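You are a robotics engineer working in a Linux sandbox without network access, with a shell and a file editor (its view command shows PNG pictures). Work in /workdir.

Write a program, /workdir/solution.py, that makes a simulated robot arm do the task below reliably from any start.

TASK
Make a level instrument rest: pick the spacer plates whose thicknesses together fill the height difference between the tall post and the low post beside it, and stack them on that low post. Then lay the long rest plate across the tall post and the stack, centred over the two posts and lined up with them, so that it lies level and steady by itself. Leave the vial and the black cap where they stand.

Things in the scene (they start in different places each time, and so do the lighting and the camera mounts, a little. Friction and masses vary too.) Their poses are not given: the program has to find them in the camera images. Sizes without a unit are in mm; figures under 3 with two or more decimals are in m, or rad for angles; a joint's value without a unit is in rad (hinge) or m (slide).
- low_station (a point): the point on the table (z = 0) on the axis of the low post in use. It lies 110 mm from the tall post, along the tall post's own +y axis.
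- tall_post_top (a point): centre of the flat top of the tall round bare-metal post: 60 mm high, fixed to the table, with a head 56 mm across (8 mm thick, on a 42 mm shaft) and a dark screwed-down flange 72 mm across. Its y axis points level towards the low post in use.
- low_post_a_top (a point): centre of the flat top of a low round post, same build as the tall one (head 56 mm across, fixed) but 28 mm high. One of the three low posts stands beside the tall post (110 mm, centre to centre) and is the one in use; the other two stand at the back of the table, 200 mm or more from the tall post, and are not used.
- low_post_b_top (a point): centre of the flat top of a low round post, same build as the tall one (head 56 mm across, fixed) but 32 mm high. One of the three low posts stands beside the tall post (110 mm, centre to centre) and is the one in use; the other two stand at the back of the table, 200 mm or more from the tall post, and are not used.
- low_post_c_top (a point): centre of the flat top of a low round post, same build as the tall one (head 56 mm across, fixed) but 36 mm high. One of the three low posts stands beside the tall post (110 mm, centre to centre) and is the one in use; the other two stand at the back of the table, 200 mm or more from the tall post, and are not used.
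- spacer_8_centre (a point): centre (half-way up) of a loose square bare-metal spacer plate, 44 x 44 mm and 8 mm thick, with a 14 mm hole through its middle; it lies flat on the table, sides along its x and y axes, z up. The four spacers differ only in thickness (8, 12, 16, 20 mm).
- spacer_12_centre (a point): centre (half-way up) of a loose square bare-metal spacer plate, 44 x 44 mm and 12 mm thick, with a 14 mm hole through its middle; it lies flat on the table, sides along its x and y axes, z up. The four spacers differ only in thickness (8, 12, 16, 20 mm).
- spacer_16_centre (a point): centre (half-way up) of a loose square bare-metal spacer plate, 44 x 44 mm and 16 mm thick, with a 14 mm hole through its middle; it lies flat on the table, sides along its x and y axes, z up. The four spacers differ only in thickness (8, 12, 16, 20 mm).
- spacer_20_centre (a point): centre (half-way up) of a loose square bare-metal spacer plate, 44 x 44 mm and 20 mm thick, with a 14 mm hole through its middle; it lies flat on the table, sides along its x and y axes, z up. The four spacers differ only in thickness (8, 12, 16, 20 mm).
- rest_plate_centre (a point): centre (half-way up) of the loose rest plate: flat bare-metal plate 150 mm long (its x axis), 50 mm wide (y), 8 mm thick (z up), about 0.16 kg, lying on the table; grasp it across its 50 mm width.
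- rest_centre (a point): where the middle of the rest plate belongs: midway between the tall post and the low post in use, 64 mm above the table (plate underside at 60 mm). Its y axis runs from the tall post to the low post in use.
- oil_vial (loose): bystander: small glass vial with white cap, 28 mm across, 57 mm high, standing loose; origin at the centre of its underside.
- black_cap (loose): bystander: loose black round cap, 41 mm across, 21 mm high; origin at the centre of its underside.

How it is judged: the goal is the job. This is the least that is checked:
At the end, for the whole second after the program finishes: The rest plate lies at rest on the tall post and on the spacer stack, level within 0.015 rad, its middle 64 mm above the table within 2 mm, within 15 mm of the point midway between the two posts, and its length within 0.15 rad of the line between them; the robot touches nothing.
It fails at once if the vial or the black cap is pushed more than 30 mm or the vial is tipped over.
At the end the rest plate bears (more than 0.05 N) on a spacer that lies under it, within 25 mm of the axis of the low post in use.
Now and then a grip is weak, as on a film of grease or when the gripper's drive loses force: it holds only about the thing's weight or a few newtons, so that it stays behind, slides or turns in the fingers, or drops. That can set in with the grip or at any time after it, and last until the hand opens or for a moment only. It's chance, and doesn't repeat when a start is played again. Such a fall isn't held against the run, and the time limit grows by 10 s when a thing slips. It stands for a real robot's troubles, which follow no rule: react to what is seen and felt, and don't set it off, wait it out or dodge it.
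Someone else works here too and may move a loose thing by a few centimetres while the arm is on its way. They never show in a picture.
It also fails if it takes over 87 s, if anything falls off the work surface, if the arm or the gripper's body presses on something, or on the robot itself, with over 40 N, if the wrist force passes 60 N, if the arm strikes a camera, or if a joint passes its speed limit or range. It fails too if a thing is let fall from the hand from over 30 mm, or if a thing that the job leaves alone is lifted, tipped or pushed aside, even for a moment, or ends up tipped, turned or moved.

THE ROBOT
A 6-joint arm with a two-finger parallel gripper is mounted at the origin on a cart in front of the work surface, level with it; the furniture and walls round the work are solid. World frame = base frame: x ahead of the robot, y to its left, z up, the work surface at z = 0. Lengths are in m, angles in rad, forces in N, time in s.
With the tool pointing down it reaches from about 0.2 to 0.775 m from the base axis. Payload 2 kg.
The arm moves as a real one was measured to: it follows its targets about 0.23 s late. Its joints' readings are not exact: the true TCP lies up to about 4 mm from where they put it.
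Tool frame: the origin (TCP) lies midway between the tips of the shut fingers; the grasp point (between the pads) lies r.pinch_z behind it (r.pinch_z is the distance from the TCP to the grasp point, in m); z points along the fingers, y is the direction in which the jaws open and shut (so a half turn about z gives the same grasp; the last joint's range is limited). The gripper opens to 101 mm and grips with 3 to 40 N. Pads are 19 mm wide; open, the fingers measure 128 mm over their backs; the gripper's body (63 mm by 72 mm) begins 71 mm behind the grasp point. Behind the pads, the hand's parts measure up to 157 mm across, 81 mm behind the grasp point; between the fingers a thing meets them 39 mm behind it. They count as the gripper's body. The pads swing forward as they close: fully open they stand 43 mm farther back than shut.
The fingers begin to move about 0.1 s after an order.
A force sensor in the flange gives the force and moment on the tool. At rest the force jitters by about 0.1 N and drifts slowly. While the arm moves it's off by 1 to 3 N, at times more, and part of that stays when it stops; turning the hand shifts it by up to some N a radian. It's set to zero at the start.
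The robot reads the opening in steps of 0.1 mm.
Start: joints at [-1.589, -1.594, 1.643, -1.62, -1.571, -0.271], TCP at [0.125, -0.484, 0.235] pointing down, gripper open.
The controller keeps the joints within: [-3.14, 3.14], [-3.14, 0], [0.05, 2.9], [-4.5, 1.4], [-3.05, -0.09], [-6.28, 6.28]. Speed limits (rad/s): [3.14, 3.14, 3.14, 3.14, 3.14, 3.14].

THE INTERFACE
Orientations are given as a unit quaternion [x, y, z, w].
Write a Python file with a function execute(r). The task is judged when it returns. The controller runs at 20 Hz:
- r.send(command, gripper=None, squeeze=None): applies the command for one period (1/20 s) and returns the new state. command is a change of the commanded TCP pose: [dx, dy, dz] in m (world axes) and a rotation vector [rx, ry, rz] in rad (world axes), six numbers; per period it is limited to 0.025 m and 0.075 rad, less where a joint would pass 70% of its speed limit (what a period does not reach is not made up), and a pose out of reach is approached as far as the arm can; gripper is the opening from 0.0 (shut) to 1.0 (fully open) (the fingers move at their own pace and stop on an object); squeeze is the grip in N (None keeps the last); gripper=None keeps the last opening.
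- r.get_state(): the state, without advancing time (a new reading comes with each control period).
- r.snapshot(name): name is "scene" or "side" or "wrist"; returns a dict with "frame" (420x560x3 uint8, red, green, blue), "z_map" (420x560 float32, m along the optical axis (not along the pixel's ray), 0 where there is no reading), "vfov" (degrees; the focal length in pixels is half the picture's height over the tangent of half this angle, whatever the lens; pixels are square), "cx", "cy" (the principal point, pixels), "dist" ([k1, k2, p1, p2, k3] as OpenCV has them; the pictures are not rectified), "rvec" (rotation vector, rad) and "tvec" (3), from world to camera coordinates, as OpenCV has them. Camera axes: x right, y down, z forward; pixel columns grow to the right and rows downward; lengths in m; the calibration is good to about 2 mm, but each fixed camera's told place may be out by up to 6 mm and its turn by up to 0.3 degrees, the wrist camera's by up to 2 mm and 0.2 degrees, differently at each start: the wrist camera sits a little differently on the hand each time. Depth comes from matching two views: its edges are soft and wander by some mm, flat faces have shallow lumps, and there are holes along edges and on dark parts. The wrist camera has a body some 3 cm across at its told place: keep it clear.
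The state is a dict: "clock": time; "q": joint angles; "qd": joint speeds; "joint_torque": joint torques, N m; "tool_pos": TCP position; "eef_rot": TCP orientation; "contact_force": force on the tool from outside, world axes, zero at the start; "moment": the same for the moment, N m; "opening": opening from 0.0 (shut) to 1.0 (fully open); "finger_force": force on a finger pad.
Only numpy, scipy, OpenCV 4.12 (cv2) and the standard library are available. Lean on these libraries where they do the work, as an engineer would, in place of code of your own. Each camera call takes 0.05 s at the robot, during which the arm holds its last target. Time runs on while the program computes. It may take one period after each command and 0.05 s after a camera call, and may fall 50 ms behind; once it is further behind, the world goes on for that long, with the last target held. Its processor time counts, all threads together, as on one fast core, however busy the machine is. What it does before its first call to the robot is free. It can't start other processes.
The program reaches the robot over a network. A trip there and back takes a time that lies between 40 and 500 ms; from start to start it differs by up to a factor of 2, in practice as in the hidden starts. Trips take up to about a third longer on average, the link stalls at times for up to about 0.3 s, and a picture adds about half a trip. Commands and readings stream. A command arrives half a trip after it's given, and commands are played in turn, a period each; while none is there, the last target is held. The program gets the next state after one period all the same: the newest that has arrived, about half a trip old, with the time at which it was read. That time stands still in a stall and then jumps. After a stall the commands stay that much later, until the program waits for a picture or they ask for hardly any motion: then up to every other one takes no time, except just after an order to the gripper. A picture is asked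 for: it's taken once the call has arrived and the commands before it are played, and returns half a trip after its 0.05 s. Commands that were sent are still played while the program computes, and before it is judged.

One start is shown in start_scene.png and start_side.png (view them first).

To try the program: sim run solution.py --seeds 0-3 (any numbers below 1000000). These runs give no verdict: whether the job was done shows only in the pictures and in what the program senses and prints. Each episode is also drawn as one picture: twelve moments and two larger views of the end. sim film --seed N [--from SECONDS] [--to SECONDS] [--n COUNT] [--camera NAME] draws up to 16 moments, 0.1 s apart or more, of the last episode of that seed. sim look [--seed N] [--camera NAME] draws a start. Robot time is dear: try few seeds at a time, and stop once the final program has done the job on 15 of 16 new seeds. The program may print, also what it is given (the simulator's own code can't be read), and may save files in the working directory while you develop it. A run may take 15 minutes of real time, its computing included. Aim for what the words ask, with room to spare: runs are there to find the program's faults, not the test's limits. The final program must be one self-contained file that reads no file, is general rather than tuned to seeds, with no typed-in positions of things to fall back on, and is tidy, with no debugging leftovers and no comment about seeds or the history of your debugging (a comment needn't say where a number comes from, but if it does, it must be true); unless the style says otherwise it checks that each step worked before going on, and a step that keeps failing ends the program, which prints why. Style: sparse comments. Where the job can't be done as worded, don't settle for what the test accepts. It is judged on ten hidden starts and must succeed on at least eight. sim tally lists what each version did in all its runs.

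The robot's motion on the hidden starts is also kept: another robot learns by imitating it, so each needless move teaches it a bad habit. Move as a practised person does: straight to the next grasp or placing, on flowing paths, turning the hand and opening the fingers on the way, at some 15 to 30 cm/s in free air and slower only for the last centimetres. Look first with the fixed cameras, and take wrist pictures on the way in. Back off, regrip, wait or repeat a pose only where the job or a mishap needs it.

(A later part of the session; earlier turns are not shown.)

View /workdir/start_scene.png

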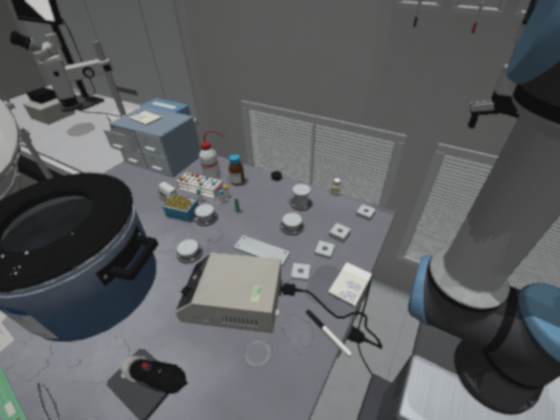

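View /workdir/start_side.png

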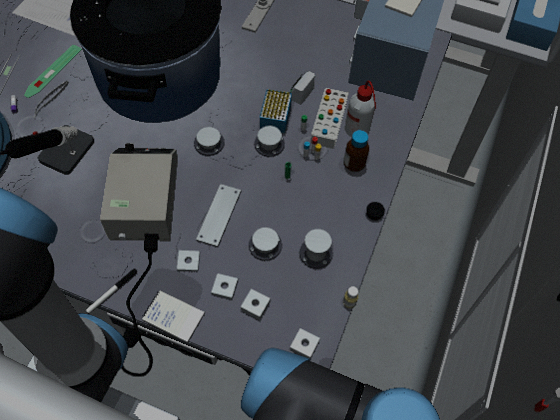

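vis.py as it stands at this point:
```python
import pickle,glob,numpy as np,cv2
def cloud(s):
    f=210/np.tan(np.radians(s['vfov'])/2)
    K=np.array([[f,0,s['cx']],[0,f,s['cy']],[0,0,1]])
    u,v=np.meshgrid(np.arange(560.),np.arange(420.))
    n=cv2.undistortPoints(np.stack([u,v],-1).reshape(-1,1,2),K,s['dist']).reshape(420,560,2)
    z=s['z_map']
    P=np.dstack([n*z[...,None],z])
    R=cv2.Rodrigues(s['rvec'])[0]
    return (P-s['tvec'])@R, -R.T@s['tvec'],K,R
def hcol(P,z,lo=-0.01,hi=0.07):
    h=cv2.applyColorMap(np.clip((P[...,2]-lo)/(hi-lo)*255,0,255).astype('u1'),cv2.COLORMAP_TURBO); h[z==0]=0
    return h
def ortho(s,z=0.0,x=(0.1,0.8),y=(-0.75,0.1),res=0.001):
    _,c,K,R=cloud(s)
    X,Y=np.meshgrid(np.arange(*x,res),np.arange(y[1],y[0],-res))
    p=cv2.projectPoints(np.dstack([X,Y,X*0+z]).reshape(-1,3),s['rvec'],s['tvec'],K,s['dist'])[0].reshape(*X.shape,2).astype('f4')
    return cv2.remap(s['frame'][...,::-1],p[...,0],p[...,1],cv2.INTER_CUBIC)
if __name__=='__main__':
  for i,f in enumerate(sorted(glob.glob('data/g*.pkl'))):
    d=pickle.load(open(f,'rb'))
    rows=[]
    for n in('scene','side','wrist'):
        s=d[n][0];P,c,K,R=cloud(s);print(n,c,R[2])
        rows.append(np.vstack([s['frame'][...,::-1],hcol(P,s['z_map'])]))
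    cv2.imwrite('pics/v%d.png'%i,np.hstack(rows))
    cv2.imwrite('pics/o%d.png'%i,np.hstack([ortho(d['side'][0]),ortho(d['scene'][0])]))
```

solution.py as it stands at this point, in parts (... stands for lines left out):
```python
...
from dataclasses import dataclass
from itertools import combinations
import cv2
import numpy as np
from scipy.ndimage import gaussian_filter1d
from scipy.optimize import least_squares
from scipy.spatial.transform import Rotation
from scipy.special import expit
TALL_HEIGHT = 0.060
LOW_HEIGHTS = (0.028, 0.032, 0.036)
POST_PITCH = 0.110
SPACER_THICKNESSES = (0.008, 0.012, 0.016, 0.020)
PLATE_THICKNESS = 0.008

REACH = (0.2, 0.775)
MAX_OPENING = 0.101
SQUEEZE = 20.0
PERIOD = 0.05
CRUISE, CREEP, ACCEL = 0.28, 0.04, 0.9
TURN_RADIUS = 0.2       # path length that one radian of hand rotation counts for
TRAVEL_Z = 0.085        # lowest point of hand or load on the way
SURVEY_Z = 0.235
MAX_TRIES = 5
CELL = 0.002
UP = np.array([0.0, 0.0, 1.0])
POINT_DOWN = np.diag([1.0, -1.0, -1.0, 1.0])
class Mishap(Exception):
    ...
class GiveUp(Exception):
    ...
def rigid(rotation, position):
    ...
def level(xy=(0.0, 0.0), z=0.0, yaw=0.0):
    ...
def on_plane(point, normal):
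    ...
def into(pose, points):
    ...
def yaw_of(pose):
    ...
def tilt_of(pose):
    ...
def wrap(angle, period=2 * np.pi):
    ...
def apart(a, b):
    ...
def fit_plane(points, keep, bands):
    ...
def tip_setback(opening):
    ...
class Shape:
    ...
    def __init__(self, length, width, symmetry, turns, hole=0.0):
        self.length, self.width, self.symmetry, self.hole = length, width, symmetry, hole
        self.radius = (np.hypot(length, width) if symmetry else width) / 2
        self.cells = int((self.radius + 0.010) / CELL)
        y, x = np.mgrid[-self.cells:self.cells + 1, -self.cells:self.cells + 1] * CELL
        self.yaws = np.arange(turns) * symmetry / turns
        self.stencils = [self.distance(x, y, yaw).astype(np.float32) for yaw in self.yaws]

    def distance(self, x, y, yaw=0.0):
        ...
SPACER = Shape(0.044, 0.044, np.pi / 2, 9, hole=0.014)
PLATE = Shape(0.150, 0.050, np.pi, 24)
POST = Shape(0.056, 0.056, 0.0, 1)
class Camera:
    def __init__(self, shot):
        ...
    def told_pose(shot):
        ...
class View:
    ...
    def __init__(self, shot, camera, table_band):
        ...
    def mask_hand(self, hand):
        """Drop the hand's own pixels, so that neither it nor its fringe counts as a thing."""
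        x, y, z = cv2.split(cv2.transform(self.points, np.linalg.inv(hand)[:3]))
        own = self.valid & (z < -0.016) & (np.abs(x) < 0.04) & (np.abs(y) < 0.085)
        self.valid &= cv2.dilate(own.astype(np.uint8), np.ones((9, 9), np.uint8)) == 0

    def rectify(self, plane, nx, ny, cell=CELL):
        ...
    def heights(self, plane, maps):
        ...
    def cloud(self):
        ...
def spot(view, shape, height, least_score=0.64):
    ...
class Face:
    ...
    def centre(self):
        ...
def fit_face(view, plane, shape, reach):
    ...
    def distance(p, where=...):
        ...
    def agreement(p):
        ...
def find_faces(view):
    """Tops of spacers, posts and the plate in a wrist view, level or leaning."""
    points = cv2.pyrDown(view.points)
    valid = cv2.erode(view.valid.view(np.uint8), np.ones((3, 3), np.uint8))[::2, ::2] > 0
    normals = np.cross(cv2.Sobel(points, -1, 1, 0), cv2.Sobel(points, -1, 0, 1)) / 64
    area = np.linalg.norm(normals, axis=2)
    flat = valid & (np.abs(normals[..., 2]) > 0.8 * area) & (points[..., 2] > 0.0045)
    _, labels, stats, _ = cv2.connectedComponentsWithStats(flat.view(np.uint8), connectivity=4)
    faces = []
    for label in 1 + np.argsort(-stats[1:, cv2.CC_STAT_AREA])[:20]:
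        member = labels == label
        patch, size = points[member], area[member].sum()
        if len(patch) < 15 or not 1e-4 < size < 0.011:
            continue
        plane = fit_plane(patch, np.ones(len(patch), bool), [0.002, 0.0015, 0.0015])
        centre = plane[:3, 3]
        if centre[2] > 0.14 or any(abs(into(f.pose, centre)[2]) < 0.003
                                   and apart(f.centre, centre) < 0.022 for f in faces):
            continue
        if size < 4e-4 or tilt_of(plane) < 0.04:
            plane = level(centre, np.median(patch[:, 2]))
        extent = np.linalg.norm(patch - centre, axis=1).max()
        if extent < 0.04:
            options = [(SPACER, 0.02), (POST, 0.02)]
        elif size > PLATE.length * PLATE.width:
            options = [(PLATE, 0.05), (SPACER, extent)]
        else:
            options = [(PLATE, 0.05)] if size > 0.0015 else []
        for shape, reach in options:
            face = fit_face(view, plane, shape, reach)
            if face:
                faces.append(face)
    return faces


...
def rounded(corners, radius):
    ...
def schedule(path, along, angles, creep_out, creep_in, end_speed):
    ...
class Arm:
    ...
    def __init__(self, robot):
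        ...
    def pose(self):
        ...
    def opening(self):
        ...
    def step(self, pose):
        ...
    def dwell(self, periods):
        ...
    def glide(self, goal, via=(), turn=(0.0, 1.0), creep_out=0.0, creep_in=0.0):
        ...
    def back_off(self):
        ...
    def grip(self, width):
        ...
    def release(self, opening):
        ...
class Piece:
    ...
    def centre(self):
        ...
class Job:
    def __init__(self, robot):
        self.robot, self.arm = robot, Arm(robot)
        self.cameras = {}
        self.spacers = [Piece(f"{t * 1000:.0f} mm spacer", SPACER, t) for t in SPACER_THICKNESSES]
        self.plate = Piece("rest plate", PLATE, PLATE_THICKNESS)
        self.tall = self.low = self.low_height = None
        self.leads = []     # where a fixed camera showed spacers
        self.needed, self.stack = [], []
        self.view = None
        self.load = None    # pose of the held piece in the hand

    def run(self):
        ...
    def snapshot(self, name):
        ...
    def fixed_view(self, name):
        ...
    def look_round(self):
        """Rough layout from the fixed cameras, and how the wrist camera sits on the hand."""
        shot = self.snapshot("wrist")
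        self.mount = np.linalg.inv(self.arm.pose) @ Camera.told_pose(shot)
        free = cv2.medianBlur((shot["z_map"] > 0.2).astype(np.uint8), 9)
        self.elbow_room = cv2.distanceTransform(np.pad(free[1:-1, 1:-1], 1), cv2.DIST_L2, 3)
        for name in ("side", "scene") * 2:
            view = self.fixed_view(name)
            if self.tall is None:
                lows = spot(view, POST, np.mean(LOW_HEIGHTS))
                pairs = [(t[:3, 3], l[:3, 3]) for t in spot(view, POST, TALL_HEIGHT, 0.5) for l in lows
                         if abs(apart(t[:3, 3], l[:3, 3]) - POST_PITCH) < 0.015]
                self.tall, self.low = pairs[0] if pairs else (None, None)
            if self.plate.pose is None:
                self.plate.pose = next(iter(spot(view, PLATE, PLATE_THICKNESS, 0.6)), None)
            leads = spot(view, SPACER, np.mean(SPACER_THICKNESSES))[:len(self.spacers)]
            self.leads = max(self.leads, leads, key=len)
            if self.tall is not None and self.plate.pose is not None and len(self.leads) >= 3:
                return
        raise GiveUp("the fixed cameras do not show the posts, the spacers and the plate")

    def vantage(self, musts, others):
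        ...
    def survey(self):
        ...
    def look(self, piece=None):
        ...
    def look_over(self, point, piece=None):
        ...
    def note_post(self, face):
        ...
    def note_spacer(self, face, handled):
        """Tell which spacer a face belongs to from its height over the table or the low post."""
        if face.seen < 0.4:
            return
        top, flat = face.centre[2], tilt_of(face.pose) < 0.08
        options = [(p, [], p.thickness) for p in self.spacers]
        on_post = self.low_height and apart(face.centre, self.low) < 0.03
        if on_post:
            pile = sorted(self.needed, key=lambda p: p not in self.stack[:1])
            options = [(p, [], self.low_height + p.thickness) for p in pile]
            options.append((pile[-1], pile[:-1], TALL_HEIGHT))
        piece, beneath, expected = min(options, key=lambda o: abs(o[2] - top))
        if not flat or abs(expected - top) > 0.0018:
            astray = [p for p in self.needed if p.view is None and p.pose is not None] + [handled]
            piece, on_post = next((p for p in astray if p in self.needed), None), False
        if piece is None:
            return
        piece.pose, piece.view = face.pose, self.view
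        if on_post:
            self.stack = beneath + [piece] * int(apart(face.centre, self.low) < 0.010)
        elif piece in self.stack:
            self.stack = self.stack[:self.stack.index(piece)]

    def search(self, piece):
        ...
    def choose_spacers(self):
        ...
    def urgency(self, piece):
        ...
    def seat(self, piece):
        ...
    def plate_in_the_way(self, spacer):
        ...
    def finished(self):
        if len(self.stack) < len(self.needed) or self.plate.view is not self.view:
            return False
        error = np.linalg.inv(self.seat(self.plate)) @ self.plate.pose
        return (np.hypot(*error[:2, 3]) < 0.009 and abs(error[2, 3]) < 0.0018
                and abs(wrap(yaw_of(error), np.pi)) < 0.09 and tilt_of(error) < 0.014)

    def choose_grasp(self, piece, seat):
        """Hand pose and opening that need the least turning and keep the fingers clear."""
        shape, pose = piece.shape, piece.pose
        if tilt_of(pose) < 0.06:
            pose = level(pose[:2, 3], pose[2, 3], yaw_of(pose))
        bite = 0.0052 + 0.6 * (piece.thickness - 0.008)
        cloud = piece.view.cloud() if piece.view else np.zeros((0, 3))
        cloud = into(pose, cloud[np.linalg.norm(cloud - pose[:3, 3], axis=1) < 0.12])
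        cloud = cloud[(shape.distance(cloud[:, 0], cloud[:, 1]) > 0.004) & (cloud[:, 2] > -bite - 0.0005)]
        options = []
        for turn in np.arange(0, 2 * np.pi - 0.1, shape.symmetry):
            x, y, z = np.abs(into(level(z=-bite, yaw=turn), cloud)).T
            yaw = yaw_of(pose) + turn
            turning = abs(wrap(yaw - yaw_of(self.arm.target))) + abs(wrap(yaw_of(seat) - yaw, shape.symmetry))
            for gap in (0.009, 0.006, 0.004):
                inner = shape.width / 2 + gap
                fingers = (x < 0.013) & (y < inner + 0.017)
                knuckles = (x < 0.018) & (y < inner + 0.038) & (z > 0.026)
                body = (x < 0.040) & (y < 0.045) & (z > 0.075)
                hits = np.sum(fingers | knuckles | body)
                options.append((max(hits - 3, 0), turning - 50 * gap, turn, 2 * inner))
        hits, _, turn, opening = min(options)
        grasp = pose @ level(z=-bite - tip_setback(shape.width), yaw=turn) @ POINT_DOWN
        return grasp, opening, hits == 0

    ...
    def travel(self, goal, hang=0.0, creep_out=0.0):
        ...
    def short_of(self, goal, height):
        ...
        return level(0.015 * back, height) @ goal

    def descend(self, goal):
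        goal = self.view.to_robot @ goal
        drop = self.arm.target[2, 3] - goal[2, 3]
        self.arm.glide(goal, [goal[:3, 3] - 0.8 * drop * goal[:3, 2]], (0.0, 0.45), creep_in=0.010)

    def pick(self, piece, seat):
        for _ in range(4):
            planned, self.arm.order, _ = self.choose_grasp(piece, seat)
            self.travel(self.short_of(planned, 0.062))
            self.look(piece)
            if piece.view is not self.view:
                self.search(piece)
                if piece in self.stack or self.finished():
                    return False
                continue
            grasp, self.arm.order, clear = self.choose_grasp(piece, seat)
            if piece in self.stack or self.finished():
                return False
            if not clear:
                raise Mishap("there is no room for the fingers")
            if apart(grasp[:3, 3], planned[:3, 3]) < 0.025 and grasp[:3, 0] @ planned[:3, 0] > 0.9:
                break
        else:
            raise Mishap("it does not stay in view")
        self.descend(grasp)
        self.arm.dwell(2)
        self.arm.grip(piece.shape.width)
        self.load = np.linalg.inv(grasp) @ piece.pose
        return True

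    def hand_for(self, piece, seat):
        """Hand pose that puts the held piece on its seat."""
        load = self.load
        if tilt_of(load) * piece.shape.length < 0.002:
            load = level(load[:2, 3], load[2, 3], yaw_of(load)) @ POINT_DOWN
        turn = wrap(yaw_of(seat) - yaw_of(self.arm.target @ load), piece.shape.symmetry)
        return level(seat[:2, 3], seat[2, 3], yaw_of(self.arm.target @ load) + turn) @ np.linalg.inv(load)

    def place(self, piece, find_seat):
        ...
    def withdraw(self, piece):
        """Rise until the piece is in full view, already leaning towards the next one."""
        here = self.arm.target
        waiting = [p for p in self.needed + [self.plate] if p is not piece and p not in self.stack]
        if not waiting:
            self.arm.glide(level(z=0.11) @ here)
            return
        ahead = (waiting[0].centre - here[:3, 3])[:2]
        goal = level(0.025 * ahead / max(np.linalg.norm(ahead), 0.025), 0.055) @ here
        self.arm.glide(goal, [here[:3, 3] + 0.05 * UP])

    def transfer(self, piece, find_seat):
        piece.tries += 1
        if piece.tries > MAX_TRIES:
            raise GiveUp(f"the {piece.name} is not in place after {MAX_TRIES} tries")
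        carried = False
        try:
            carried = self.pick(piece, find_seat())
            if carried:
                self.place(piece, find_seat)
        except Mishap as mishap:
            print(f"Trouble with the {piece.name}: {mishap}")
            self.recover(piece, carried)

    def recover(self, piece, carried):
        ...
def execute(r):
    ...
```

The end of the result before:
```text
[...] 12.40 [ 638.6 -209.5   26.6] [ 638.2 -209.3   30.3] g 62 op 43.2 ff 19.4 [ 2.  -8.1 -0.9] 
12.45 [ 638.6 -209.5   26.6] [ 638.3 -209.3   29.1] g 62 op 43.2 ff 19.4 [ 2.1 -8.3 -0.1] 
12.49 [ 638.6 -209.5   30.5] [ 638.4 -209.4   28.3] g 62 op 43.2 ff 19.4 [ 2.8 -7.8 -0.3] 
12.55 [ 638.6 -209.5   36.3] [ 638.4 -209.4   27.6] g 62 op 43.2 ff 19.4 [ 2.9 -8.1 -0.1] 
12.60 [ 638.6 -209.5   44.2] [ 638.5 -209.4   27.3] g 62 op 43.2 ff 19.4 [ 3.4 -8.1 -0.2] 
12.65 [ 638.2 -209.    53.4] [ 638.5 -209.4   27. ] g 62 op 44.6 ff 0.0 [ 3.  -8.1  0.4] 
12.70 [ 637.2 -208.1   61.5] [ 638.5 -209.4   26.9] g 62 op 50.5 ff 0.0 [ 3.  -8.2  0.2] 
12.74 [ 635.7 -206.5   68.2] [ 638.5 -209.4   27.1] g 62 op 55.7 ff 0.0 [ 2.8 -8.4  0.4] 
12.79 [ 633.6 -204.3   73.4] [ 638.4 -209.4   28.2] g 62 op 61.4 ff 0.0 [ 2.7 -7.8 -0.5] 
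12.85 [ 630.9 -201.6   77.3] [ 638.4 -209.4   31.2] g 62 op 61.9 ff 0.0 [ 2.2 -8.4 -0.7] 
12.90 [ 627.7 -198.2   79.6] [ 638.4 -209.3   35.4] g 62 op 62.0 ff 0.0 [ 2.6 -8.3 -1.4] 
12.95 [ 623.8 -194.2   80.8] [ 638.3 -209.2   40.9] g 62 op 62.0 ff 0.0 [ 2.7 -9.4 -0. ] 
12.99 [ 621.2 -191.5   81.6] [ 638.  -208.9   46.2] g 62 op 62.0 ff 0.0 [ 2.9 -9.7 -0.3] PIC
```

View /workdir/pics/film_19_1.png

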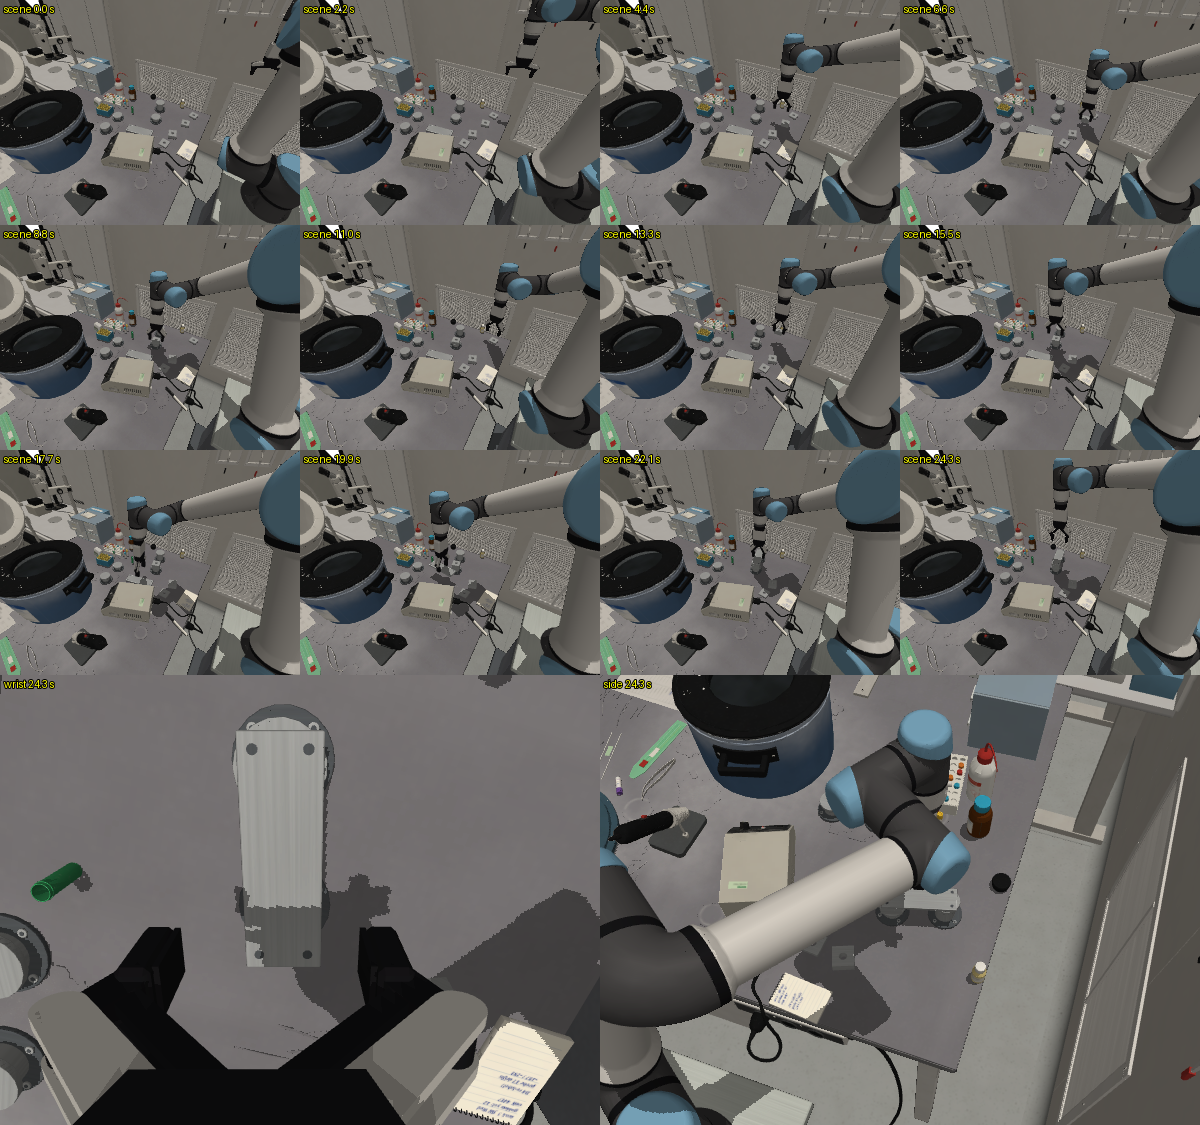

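```bash
cd /workdir; cat > pv.py <<'E'
import sys
from vis import *
log,pics=pickle.load(open(sys.argv[1],'rb'))
W=[p for n,p,i in pics if n=='wrist'][1:]
ims=[]
for k in sys.argv[2:]:
    s=W[int(k)];C,c,K,R=cloud(s);print(c,R[2])
    ims.append(np.vstack([s['frame'][...,::-1],hcol(C,s['z_map'],-.005,.09)]))
cv2.imwrite('pics/pv.png',np.hstack(ims))
E
python3 pv.py logs/4446236928.pkl 0 4 7
```

View /workdir/pics/pv.png

```text
[ 0.44759851 -0.44201071  0.40840636] [ 0.20199886  0.30741253 -0.92988924]
[ 0.51952177 -0.16325138  0.24906785] [ 0.36251585 -0.08575492 -0.9280239 ]
[ 0.63153463 -0.09750864  0.25795812] [-0.08416077 -0.36083713 -0.92882374]
```

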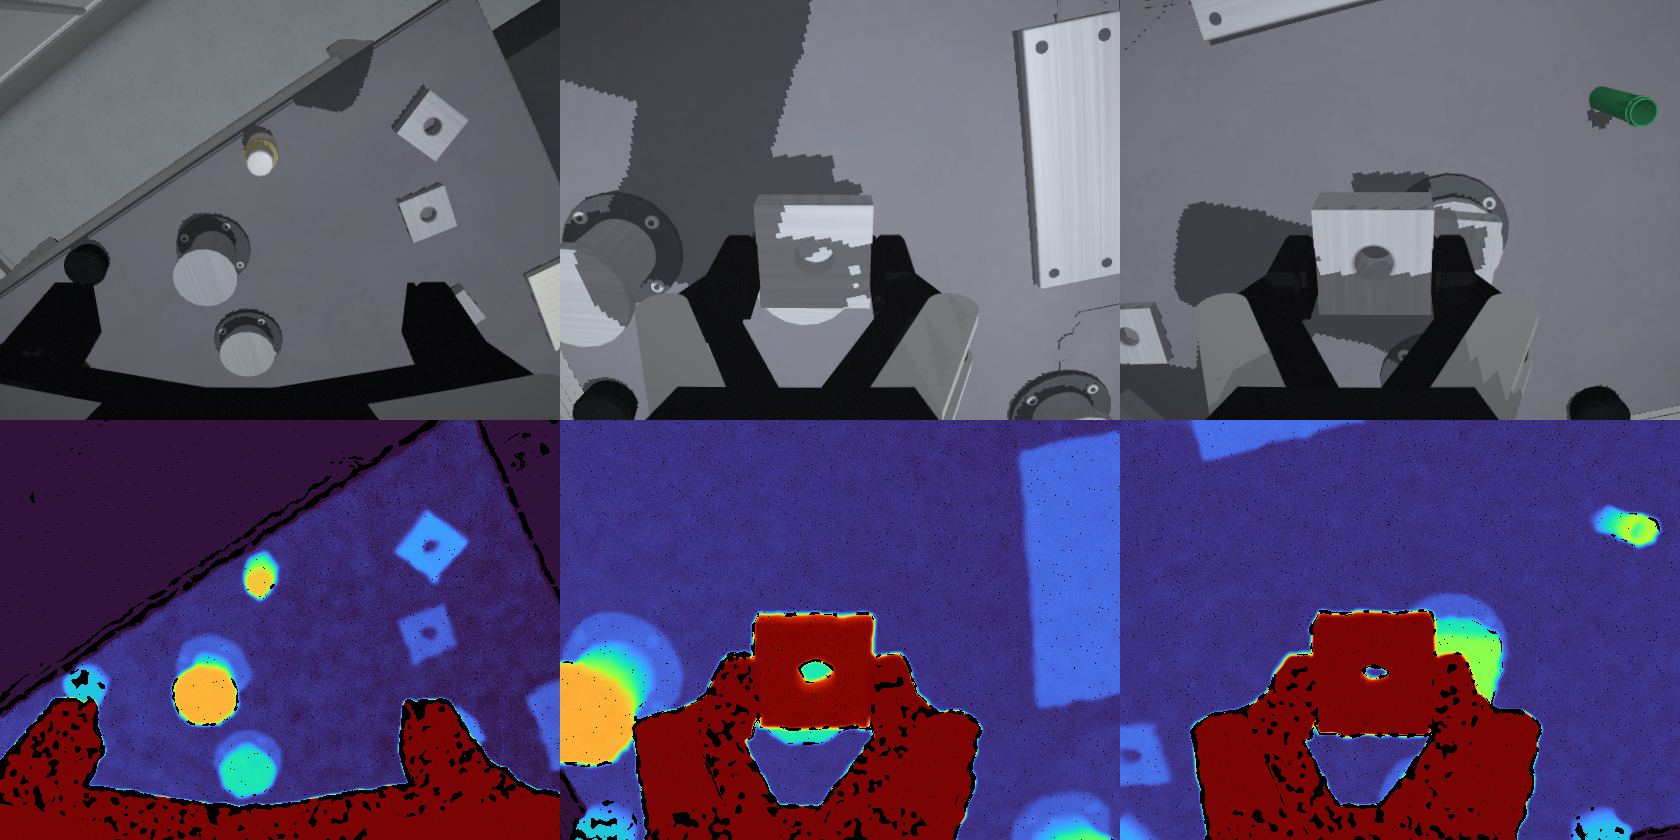

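```bash
cd /workdir; python3 - <<'E'
s=open('solution.py').read()
def rep(a,b):
    global s
    assert s.count(a)==1,a
    s=s.replace(a,b)
rep("""        own = self.valid & (z < -0.016) & (np.abs(x) < 0.04) & (np.abs(y) < 0.085)
""","""        x, y = np.abs(x), np.abs(y)
        tips = (z < -0.004) & (x < 0.012) & (y > 0.02)
        own = self.valid & (y < 0.085) & (tips | (z < -0.028) & (x < 0.025) | (z < -0.07))
""")
rep("""        free = cv2.medianBlur((shot["z_map"] > 0.2).astype(np.uint8), 9)
        self.elbow_room = cv2.distanceTransform(np.pad(free[1:-1, 1:-1], 1), cv2.DIST_L2, 3)
""","""        hand = ((shot["z_map"] > 0) & (shot["z_map"] < 0.2)).astype(np.uint8)
        free = 1 - cv2.morphologyEx(hand, cv2.MORPH_CLOSE, np.ones((15, 15), np.uint8))
        self.elbow_room = cv2.distanceTransform(np.pad(free[1:-1, 1:-1], 1), cv2.DIST_L2, 3)
""")
rep("SQUEEZE = 20.0","SQUEEZE = 16.0")
rep("        self.cameras = {}\n","        self.cameras = {}\n        self.easy_yaw = yaw_of(self.arm.pose)\n")
rep("""            yaw = yaw_of(pose) + turn
            turning = abs(wrap(yaw - yaw_of(self.arm.target))) + abs(wrap(yaw_of(seat) - yaw, shape.symmetry))
""","""            turning = self.turning(yaw_of(pose) + turn)
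""")
rep("def choose_grasp(self, piece, seat):","def choose_grasp(self, piece):")
s=s.replace("self.choose_grasp(piece, seat)","self.choose_grasp(piece)").replace("def pick(self, piece, seat)","def pick(self, piece)").replace("self.pick(piece, find_seat())","self.pick(piece)")
rep("    def choose_grasp(",'''    def turning(self, yaw):
        """Cost of a hand heading: the turn to it, and its distance from the usual one."""
        return abs(wrap(yaw - yaw_of(self.arm.target))) + 0.8 * abs(wrap(yaw - self.easy_yaw))

    def choose_grasp(''')
rep("""        turn = wrap(yaw_of(seat) - yaw_of(self.arm.target @ load), piece.shape.symmetry)
        return level(seat[:2, 3], seat[2, 3], yaw_of(self.arm.target @ load) + turn) @ np.linalg.inv(load)
""","""        hands = [seat @ level(yaw=turn) @ np.linalg.inv(load) for turn in piece.shape.like_turns]
        return min(hands, key=lambda hand: self.turning(yaw_of(hand)))
""")
rep("for turn in np.arange(0, 2 * np.pi - 0.1, shape.symmetry):","for turn in shape.like_turns:")
rep("        self.yaws = np.arange","        self.like_turns = np.arange(0, 2 * np.pi - 0.1, symmetry or 2 * np.pi)\n        self.yaws = np.arange")
rep("options = [(SPACER, 0.02), (POST, 0.02)]","options = [(SPACER, 0.02), (POST, 0.02)] if centre[2] > 0.022 else [(SPACER, 0.02)]")
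rep("on_post = self.low_height and apart","on_post = bool(self.needed) and apart")
rep("level(z=0.11) @ here","level(z=0.10) @ here")
open('solution.py','w').write(s)
E
cat solution.py wrap.txt > dev.py; sim run dev.py --seeds 0,2-6 2>&1 | cut -c1-330
```

```text
seed 0: ran (24.13 s, 0.36 s of it while the program computed)
  peaks (forces smoothed over 0.04 s; joint_speed as a share of its limit): {'wrist_N': 19.18, 'joint_speed': 0.42}
  printed:
    2.9 look None floor -0.7  S(376,-308,16.5 y22 t0.004 s1.00) S(415,-233,8.3 y81 t0.021 s1.00) S(439,-119,12.2 y8 t0.021 s1.00) O(636,-208,28.1 y0 t0.001 s0.93) S(464,-28,20.7 y4 t0.020 s0.71) O(605,-313,60.3 y0 t0.013 s0.69) P(609,-49,8.5 y180 t0.004 s0.43)
    Low post 28 mm: stacking the 12 mm spacer and 20 mm spacer
    4.2 look 12 mm spacer floor -0.3  S(439,-119,12.3 y8 t0.004 s1.00) S(414,-232,8.4 y82 t0.004 s0.86)
    Trouble with the 12 mm spacer: there is no room for the fingers
    4.8 look 12 mm spacer floor -0.2  S(439,-118,12.3 y7 t0.004 s1.00) S(414,-232,8.4 y80 t0.017 s0.51)
    6.0 grip 43.5 13.9 [-3.7  2.4 11.1] z -1.5
    7.7 look 12 mm spacer floor -0.6 LOAD [  0.4   0.  -12.8] tilt 0.005 O(637,-207,28.3 y0 t0.008 s0.71)
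    9.6 look 12 mm spacer floor -0.9  S(637,-207,40.4 y72 t0.003 s1.00)
    11.0 look 20 mm spacer floor -0.5  S(463,-27,20.3 y10 t0.007 s0.72) P(610,-47,8.3 y-1 t0.002 s0.59) P(334,-82,8.3 y81 t0.004 s0.52)
    12.3 grip 43.8 13.8 [-4.1  1.3 11.5] z 1.3
    14.1 look 20 mm spacer floor -0.7 LOAD [ -0.4   0.1 -18. ] tilt 0.004 S(637,-207,40.5 y73 t0.005 s0.89)
    15.9 look 20 mm spacer floor -0.9  S(637,-207,60.5 y72 t0.003 s1.00)
    17.6 look rest plate floor -0.8  P(613,-49,8.2 y-0 t0.001 s0.93)
    18.9 grip 49.6 13.9 [ 0.6 -6.  14. ] z -5.5
    20.9 look rest plate floor -0.8 LOAD [  0.3  -0.2 -12.4] tilt 0.003 
    22.8 look rest plate floor -1.0  P(621,-261,68.5 y73 t0.004 s0.99)
    Done: the rest plate lies level on the tall post and the 12 mm spacer and 20 mm spacer
    /workdir/logs/4562812735.pkl
seed 2: ran (24.43 s, 0.34 s of it while the program computed)
  peaks (forces smoothed over 0.04 s; joint_speed as a share of its limit): {'wrist_N': 18.29, 'joint_speed': 0.44}; upsets: ['rest_plate was moved 19 mm at 7.2 s']
  printed:
    2.9 look None floor 1.0  S(413,-229,12.2 y-1 t0.008 s1.00) S(392,-315,16.3 y18 t0.011 s1.00) S(449,-116,8.3 y9 t0.031 s1.00) O(610,-207,36.2 y0 t0.006 s0.97) O(583,-313,60.1 y0 t0.005 s0.97) S(442,-30,19.4 y69 t0.013 s0.55)
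    Low post 36 mm: stacking the 8 mm spacer and 16 mm spacer
    4.2 look 16 mm spacer floor 0.4  S(391,-316,16.3 y19 t0.006 s1.00) S(412,-230,12.1 y0 t0.006 s1.00)
    5.5 grip 43.7 14.2 [-3.4  3.6 10.9] z 0.7
    7.4 look 16 mm spacer floor 0.1 LOAD [  0.6   0.2 -14.7] tilt 0.006 S(451,-115,8.4 y8 t0.008 s1.00) O(586,-311,60.2 y0 t0.004 s0.64) S(415,-228,12.2 y2 t0.008 s0.63)
    9.2 look 16 mm spacer floor -0.0  S(610,-207,52.1 y76 t0.005 s0.99) S(452,-115,8.3 y9 t0.020 s0.63) S(445,-28,20.1 y72 t0.010 s0.45)
    10.5 look 8 mm spacer floor 0.3  S(449,-114,8.3 y9 t0.015 s0.81) S(413,-227,12.2 y-0 t0.017 s0.67)
    11.8 grip 43.5 13.7 [-4.1  1.8 11.3] z -2.6
    13.4 look 8 mm spacer floor 0.2 LOAD [  0.5   0.  -10.1] tilt 0.002 S(609,-206,52.1 y77 t0.005 s0.80) S(415,-227,12.4 y0 t0.003 s0.60)
    15.3 look 8 mm spacer floor 0.0  S(610,-206,60.1 y76 t0.001 s0.99) S(445,-28,20.3 y72 t0.013 s0.50)
    17.1 look rest plate floor 0.0  P(627,-49,8.2 y177 t0.002 s0.99)
    17.6 look rest plate floor 0.0  P(627,-49,8.2 y177 t0.001 s0.97)
    18.9 grip 49.4 14.3 [-5.6  1.1  8.5] z -4.6
    21.2 look rest plate floor 0.1 LOAD [ -0.2   0.  -11.6] tilt 0.003 
    23.0 look rest plate floor 0.1  P(598,-260,68.1 y77 t0.002 s0.99) S(416,-228,12.2 y-1 t0.009 s0.56) S(445,-28,20.1 y72 t0.023 s0.52)
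    Done: the rest plate lies level on the tall post and the 16 mm spacer and 8 mm spacer
    /workdir/logs/4566435210.pkl
seed 3: ran (25.39 s, 0.31 s of it while the program computed)
  peaks (forces smoothed over 0.04 s; joint_speed as a share of its limit): {'wrist_N': 20.16, 'joint_speed': 0.35}; upsets: ['rest_plate was moved 25 mm at 4.1 s']
  printed:
    3.0 look None floor -0.3  S(409,-236,12.1 y79 t0.007 s1.00) S(431,-327,8.5 y9 t0.009 s1.00) S(426,-115,20.1 y-4 t0.005 s0.97) O(571,-208,32.2 y0 t0.012 s0.89) O(577,-318,60.4 y0 t0.004 s0.82) S(455,-46,16.0 y-2 t0.021 s0.60)
    Low post 32 mm: stacking the 12 mm spacer and 16 mm spacer
    4.3 look 12 mm spacer floor -0.1  S(408,-236,12.3 y81 t0.004 s1.00) S(431,-327,8.3 y8 t0.006 s0.85)
    5.6 grip 43.5 13.7 [-3.2  3.  11.6] z -1.5
    7.3 look 12 mm spacer floor -0.2 LOAD [  0.7   0.  -13. ] tilt 0.006 O(572,-205,32.4 y0 t0.006 s0.54)
    9.2 look 12 mm spacer floor -0.4  S(572,-205,44.3 y1 t0.002 s1.00) S(427,-113,20.2 y85 t0.004 s0.75)
    11.2 look 16 mm spacer floor 0.1  S(453,-45,16.2 y-3 t0.003 s0.83) P(592,-16,8.2 y4 t0.001 s0.42)
    12.5 grip 43.7 13.6 [-8.1  1.6 15.9] z 0.3
    14.2 look 16 mm spacer floor -0.3 LOAD [  0.3  -0.7 -15.2] tilt 0.004 S(428,-326,8.4 y8 t0.015 s1.00) S(570,-205,44.4 y2 t0.003 s0.91)
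    16.1 look 16 mm spacer floor -0.4  S(571,-205,60.4 y3 t0.001 s0.96) O(576,-315,60.5 y0 t0.006 s0.78)
    17.3 look rest plate floor -0.5  P(592,-16,8.3 y4 t0.002 s0.80) S(571,-203,60.6 y2 t0.003 s0.61)
    18.3 look rest plate floor -0.4  P(592,-16,8.3 y4 t0.002 s0.99)
    19.6 grip 49.6 14.0 [-5.3 -0.4  8.7] z -5.0
    22.0 look rest plate floor -0.4 LOAD [  0.   -0.3 -12.2] tilt 0.000 
    24.0 look rest plate floor -0.5  S(431,-326,8.4 y9 t0.006 s1.00) P(574,-261,68.5 y92 t0.002 s0.99)
    Done: the rest plate lies level on the tall post and the 12 mm spacer and 16 mm spacer
    /workdir/logs/4564642457.pkl
seed 4: ran (23.95 s, 0.33 s of it while the program computed)
  peaks (forces smoothed over 0.04 s; joint_speed as a share of its limit): {'wrist_N': 22.8, 'joint_speed': 0.41}
  printed:
    3.0 look None floor -1.0  S(390,-307,20.0 y1 t0.022 s1.00) O(647,-195,28.2 y0 t0.008 s1.00) S(424,-215,16.1 y0 t0.022 s1.00) S(420,-124,12.0 y7 t0.004 s1.00) O(619,-299,60.2 y0 t0.003 s0.85) S(462,-38,8.1 y76 t0.005 s0.80)
    Low post 28 mm: stacking the 12 mm spacer and 20 mm spacer
    4.5 look 20 mm spacer floor -1.4  S(389,-307,20.2 y1 t0.003 s1.00) S(424,-216,16.2 y0 t0.010 s0.91)
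    5.8 grip 43.7 14.6 [-3.1  4.3 10.3] z 0.3
    7.7 look 20 mm spacer floor -1.7 LOAD [  0.5  -0.2 -17.5] tilt 0.003 S(464,-38,8.2 y75 t0.001 s0.86) O(621,-299,60.2 y0 t0.002 s0.65)
    9.6 look 20 mm spacer floor -2.0  S(647,-195,48.0 y77 t0.004 s0.99)
    10.9 look 12 mm spacer floor -1.4  S(419,-123,12.2 y8 t0.006 s0.77) S(424,-214,16.2 y-0 t0.004 s0.71) S(462,-37,8.3 y74 t0.011 s0.67)
    12.2 grip 43.7 14.3 [-5.   3.8 13.7] z -2.8
    14.0 look 12 mm spacer floor -1.6 LOAD [  0.2  -0.4 -12.8] tilt 0.004 S(464,-37,8.3 y75 t0.004 s1.00) S(647,-195,48.2 y75 t0.010 s0.72)
    15.8 look 12 mm spacer floor -1.8  S(647,-195,60.1 y76 t0.010 s1.00)
    17.4 look rest plate floor -1.8  P(622,-48,8.2 y12 t0.002 s0.85)
    18.7 grip 49.6 14.8 [-3.1  4.5  6.8] z -6.5
    20.7 look rest plate floor -1.8 LOAD [ -0.2  -0.4 -11.9] tilt 0.000 
    22.6 look rest plate floor -1.7  P(634,-248,68.2 y76 t0.001 s0.99) S(464,-38,8.1 y75 t0.016 s0.67)
    Done: the rest plate lies level on the tall post and the 20 mm spacer and 12 mm spacer
    /workdir/logs/4565753188.pkl
seed 5: ran (25.42 s, 0.37 s of it while the program computed)
  peaks (forces smoothed over 0.04 s; joint_speed as a share of its limit): {'wrist_N': 20.37, 'joint_speed': 0.34}
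  printed:
    3.2 look None floor -3.2  S(422,-324,8.4 y9 t0.006 s1.00) S(396,-221,20.2 y9 t0.010 s1.00) O(613,-283,60.9 y0 t0.005 s1.00) O(627,-175,36.6 y0 t0.008 s1.00) S(416,-119,12.3 y16 t0.015 s1.00)
    Low post 36 mm: stacking the 8 mm spacer and 16 mm spacer
    4.6 look 8 mm spacer floor -2.7  S(421,-325,8.2 y8 t0.006 s1.00) S(395,-221,20.6 y11 t0.017 s0.45)
    5.9 grip 43.5 13.8 [-2.3  2.8  8.4] z -5.6
    7.8 look 8 mm spacer floor -2.8 LOAD [  0.5   0.4 -10.8] tilt 0.004 O(613,-283,60.6 y0 t0.006 s0.69) S(417,-118,12.1 y17 t0.011 s0.57)
    9.8 look 8 mm spacer floor -2.8  S(627,-174,44.4 y82 t0.004 s0.99)
    11.1 look 16 mm spacer floor -2.4  S(416,-118,12.4 y19 t0.006 s0.75) S(459,-24,16.2 y78 t0.004 s0.74) P(598,-52,8.3 y175 t0.001 s0.65)
    12.5 grip 43.7 14.4 [-3.2  1.  10.6] z -2.3
    14.3 look 16 mm spacer floor -2.7 LOAD [  0.1   0.4 -15.7] tilt 0.003 S(627,-174,44.5 y82 t0.005 s0.89)
    16.3 look 16 mm spacer floor -2.9  S(627,-174,60.5 y-6 t0.006 s0.99)
    18.3 look rest plate floor -2.7  P(598,-52,8.3 y175 t0.001 s1.00) S(626,-173,60.6 y83 t0.003 s0.99)
    19.7 grip 49.6 14.7 [-4.7 -1.3  8. ] z -7.3
    22.1 look rest plate floor -2.8 LOAD [ -0.2   0.2 -12.4] tilt 0.001 O(765,-85,32.1 y0 t0.009 s0.58)
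    24.0 look rest plate floor -3.0  P(620,-229,68.6 y83 t0.001 s0.98)
    Done: the rest plate lies level on the tall post and the 8 mm spacer and 16 mm spacer
    /workdir/logs/4596288192.pkl
seed 6: ran (24.33 s, 0.4 s of it while the program computed)
  peaks (forces smoothed over 0.04 s; joint_speed as a share of its limit): {'wrist_N': 21.16, 'joint_speed': 0.36}
  printed:
    2.9 look None floor 0.8  S(421,-124,12.1 y72 t0.010 s1.00) S(436,-223,20.3 y-2 t0.015 s1.00) S(421,-311,16.4 y2 t0.005 s1.00) O(599,-310,60.5 y0 t0.006 s1.00) O(608,-201,36.1 y0 t0.026 s0.98) S(428,-25,8.1 y78 t0.023 s0.81) P(596,-39,8.4 y2 t0.003 s0.45) P(338,-39,8.5 y86 t0.007 s0.44)
    Low post 36 mm: stacking the 8 mm spacer and 16 mm spacer
    4.1 look 16 mm spacer floor 0.7  S(435,-223,20.2 y-1 t0.004 s1.00) S(421,-312,16.2 y1 t0.007 s1.00)
    5.4 grip 43.7 14.1 [-2.7  3.   9.9] z 0.9
    7.0 look 16 mm spacer floor 0.6 LOAD [  1.1   0.1 -15.3] tilt 0.005 S(437,-222,20.3 y-3 t0.010 s0.99) O(600,-309,60.4 y0 t0.006 s0.64)
    8.8 look 16 mm spacer floor 0.4  S(608,-201,52.4 y-5 t0.003 s0.99) S(428,-23,8.3 y75 t0.013 s0.43)
    10.1 look 8 mm spacer floor 0.9  S(428,-23,8.3 y77 t0.003 s0.77) S(421,-121,12.3 y72 t0.002 s0.74) P(594,-38,8.3 y1 t0.003 s0.44)
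    11.4 grip 43.4 13.4 [-4.4  0.9 13.4] z -2.0
    13.2 look 8 mm spacer floor 0.7 LOAD [ -0.    0.3 -10.5] tilt 0.006 S(607,-200,52.4 y-4 t0.008 s0.91) S(422,-122,12.3 y74 t0.006 s0.80) S(437,-221,20.4 y-2 t0.001 s0.69)
    15.0 look 8 mm spacer floor 0.5  S(608,-201,60.3 y-3 t0.008 s0.99) S(423,-122,12.4 y72 t0.015 s0.48)
    16.8 look rest plate floor 0.5  P(592,-39,8.3 y1 t0.003 s1.00)
    Trouble with the rest plate: there is no room for the fingers
    17.5 look rest plate floor 0.6  P(592,-39,8.2 y1 t0.001 s1.00)
    18.7 grip 49.4 13.9 [-7.5 -0.   9.2] z -4.0
    21.1 look rest plate floor 0.5 LOAD [  0.2  -0.3 -12. ] tilt 0.001 S(422,-123,12.2 y73 t0.021 s0.85) S(437,-222,20.2 y-2 t0.014 s0.56)
    23.0 look rest plate floor 0.4  P(603,-256,68.4 y86 t0.002 s0.99) S(422,-123,12.1 y72 t0.008 s0.86) S(437,-222,20.4 y-0 t0.001 s0.76)
    Done: the rest plate lies level on the tall post and the 16 mm spacer and 8 mm spacer
    /workdir/logs/4596200842.pkl
seed 0 drawn, picture: /workdir/pics/film_25_0.png
seed 2 drawn, picture: /workdir/pics/film_25_2.png
seed 3 drawn, picture: /workdir/pics/film_25_3.png
seed 4 drawn, picture: /workdir/pics/film_25_4.png
seed 5 drawn, picture: /workdir/pics/film_25_5.png
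seed 6 drawn, picture: /workdir/pics/film_25_6.png
6 run
```

```bash
cd /workdir; cat > t2.py <<'E'
import pickle,sys
from solution import *
np.set_printoptions(precision=1,suppress=True,linewidth=200)
for f,k,sh in(('logs/4562812735.pkl',2,SPACER),('logs/4596200842.pkl',8,PLATE)):
    log,pics=pickle.load(open(f,'rb'));W=[p for n,p,i in pics if n=='wrist'];cam=Camera(W[0]);st=log[0][2]
    mount=np.linalg.inv(rigid(Rotation.from_quat(st['eef_rot']).as_matrix(),st['tool_pos']))@Camera.told_pose(W[0])
    v=View(W[k],cam,.002);hand=v.pose@np.linalg.inv(mount);v.mask_hand(hand)
    F=max([x for x in find_faces(v) if x.shape is sh],key=lambda x:x.score)
    c=v.cloud();q=into(F.pose,c);m=(np.linalg.norm(q,axis=1)<.12)&(c[:,2]>0.025)
    print(hand[:3,3]*1e3,m.sum());print(np.c_[q[m],into(hand,c[m])][:20]*1e3)
    m=(np.linalg.norm(q,axis=1)<.06)&(c[:,2]>0.002)&(sh.distance(q[:,0],q[:,1])>.004);print(q[m][:20]*1e3)
E
python3 t2.py
cat > plot.py <<'E'
import pickle,sys,numpy as np,cv2
from scipy.spatial.transform import Rotation as Ro
log,pics=pickle.load(open(sys.argv[1],'rb'))
S={s['clock']:s for c,g,s in log};S=[S[k] for k in sorted(S)]
t=np.array([s['clock'] for s in S]);P=np.array([s['tool_pos'] for s in S]);v=np.linalg.norm(np.diff(P,axis=0),axis=1)/np.diff(t)
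yaw=np.array([np.arctan2(*Ro.from_quat(s['eef_rot']).as_matrix()[[1,0],0]) for s in S])
im=np.full((1000,1600,3),255,'u1')
def L(x,y,c): cv2.polylines(im,[np.c_[x,y].astype('i4')],False,c,1,cv2.LINE_AA)
X=t/t[-1]*1580+10
for k in range(4): L([0,1600],[400-k*100]*2,(200,200,200))
L(X[1:],400-v*1000,(0,0,0));L(X,400-P[:,2]*1500,(255,0,0));L(X,400-np.array([s['opening'] for s in S])*100,(0,160,0));L(X,100-yaw*30,(200,0,200));L(X,400-np.array([s['contact_force'][2] for s in S])*5,(0,0,255))
for k in range(int(t[-1])+1): cv2.putText(im,str(k),(int(k/t[-1]*1580+10),420),0,.4,(0,0,0))
L(P[:,0]*1000-100,480-P[:,1]*1000,(0,0,0));L(P[:,0]*1500-100+450,950-P[:,2]*1500,(255,0,0));L(1550+P[:,1]*1000,700-P[:,2]*1000,(0,0,255))
cv2.imwrite('pics/plot.png',im)
E
python3 plot.py logs/4565753188.pkl
```

View /workdir/pics/plot.png

```text
[ 445.  -157.2   87. ] 1
[[  51.4   60.    13.2 -100.4  -47.8   61.4]]
[[-42.7  -2.7  -8. ]
 [-44.4  -3.3  -6.6]
 [-46.6  -1.9  -9.4]
 [-55.7  -1.7  -9.3]
 [-57.5  -1.6  -9.2]
 [ 56.6  -8.3   1.5]
 [ 53.  -11.5   8.6]
 [ 54.9  -5.1  -5.3]
 [  1.   -1.2 -10.1]
 [ -0.9  -1.3  -9.8]
 [-40.9  -0.7  -8. ]
 [ 53.6  -2.6  -6.4]
 [-40.3  -1.3  -2.6]
 [-39.4  -3.1   5.3]
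 [-39.2   5.4  -8.3]
 [-38.9   5.8  -5.1]
 [ 54.7   7.6  -6.5]
 [ 54.5   8.7  -4.7]
 [ 55.   11.3  -5.8]
 [-39.   14.1  -5.1]]
[597.4 -62.   67.7] 425
[[  17.8  110.8   17.7  -11.3 -134.1   41.3]
 [  16.6  110.7   18.8  -12.5 -133.7   40.2]
 [  15.9  109.9   17.6  -13.  -132.9   41.4]
 [  15.7  109.8   20.9  -13.3 -132.7   38.1]
 [  15.   109.1   19.7  -13.8 -131.9   39.3]
 [  14.1  108.9   17.7  -14.7 -131.6   41.3]
 [  14.6  109.2   22.6  -14.2 -132.    36.4]
 [  14.   108.3   21.6  -14.6 -131.    37.4]
 [  13.1  108.2   19.6  -15.5 -130.7   39.4]
 [  12.2  108.    17.7  -16.4 -130.3   41.3]
 [  13.6  108.7   24.2  -15.1 -131.3   34.8]
 [  13.   107.8   23.3  -15.5 -130.3   35.7]
 [  12.2  107.3   21.8  -16.2 -129.7   37.3]
 [  11.2  107.2   19.6  -17.2 -129.4   39.4]
 [  10.3  107.2   17.5  -18.1 -129.2   41.5]
 [  12.4  108.5   25.3  -16.3 -130.9   33.7]
 [  11.8  107.6   24.5  -16.6 -129.8   34.5]
 [  11.1  107.    23.1  -17.3 -129.1   35.9]
 [  10.2  106.7   21.4  -18.1 -128.7   37.6]
 [   9.1  106.8   19.   -19.2 -128.6   40. ]]
[[ -9.5  56.   -5.8]
 [ -8.4  52.8  -2. ]
 [ -8.1  50.5  -0.5]
 [ -8.4  48.8  -0.5]
 [ -9.6  48.1  -2.9]
 [-10.   46.6  -3.2]
 [-10.6  45.1  -3.8]
 [-11.1  43.7  -4.3]
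 [-11.6  42.2  -5. ]
 [-12.5  41.   -6.3]
 [-11.9  38.6  -4.2]
 [-12.7  37.3  -5.4]
 [-10.7  57.9  -4.8]
 [-14.5  35.9  -4.6]
 [-37.7  40.7  -5.6]
 [-38.6  40.5  -3.7]
 [-35.2  37.2   6.7]
 [-32.2  34.3  16. ]
 [-39.9  38.9   5. ]]
```

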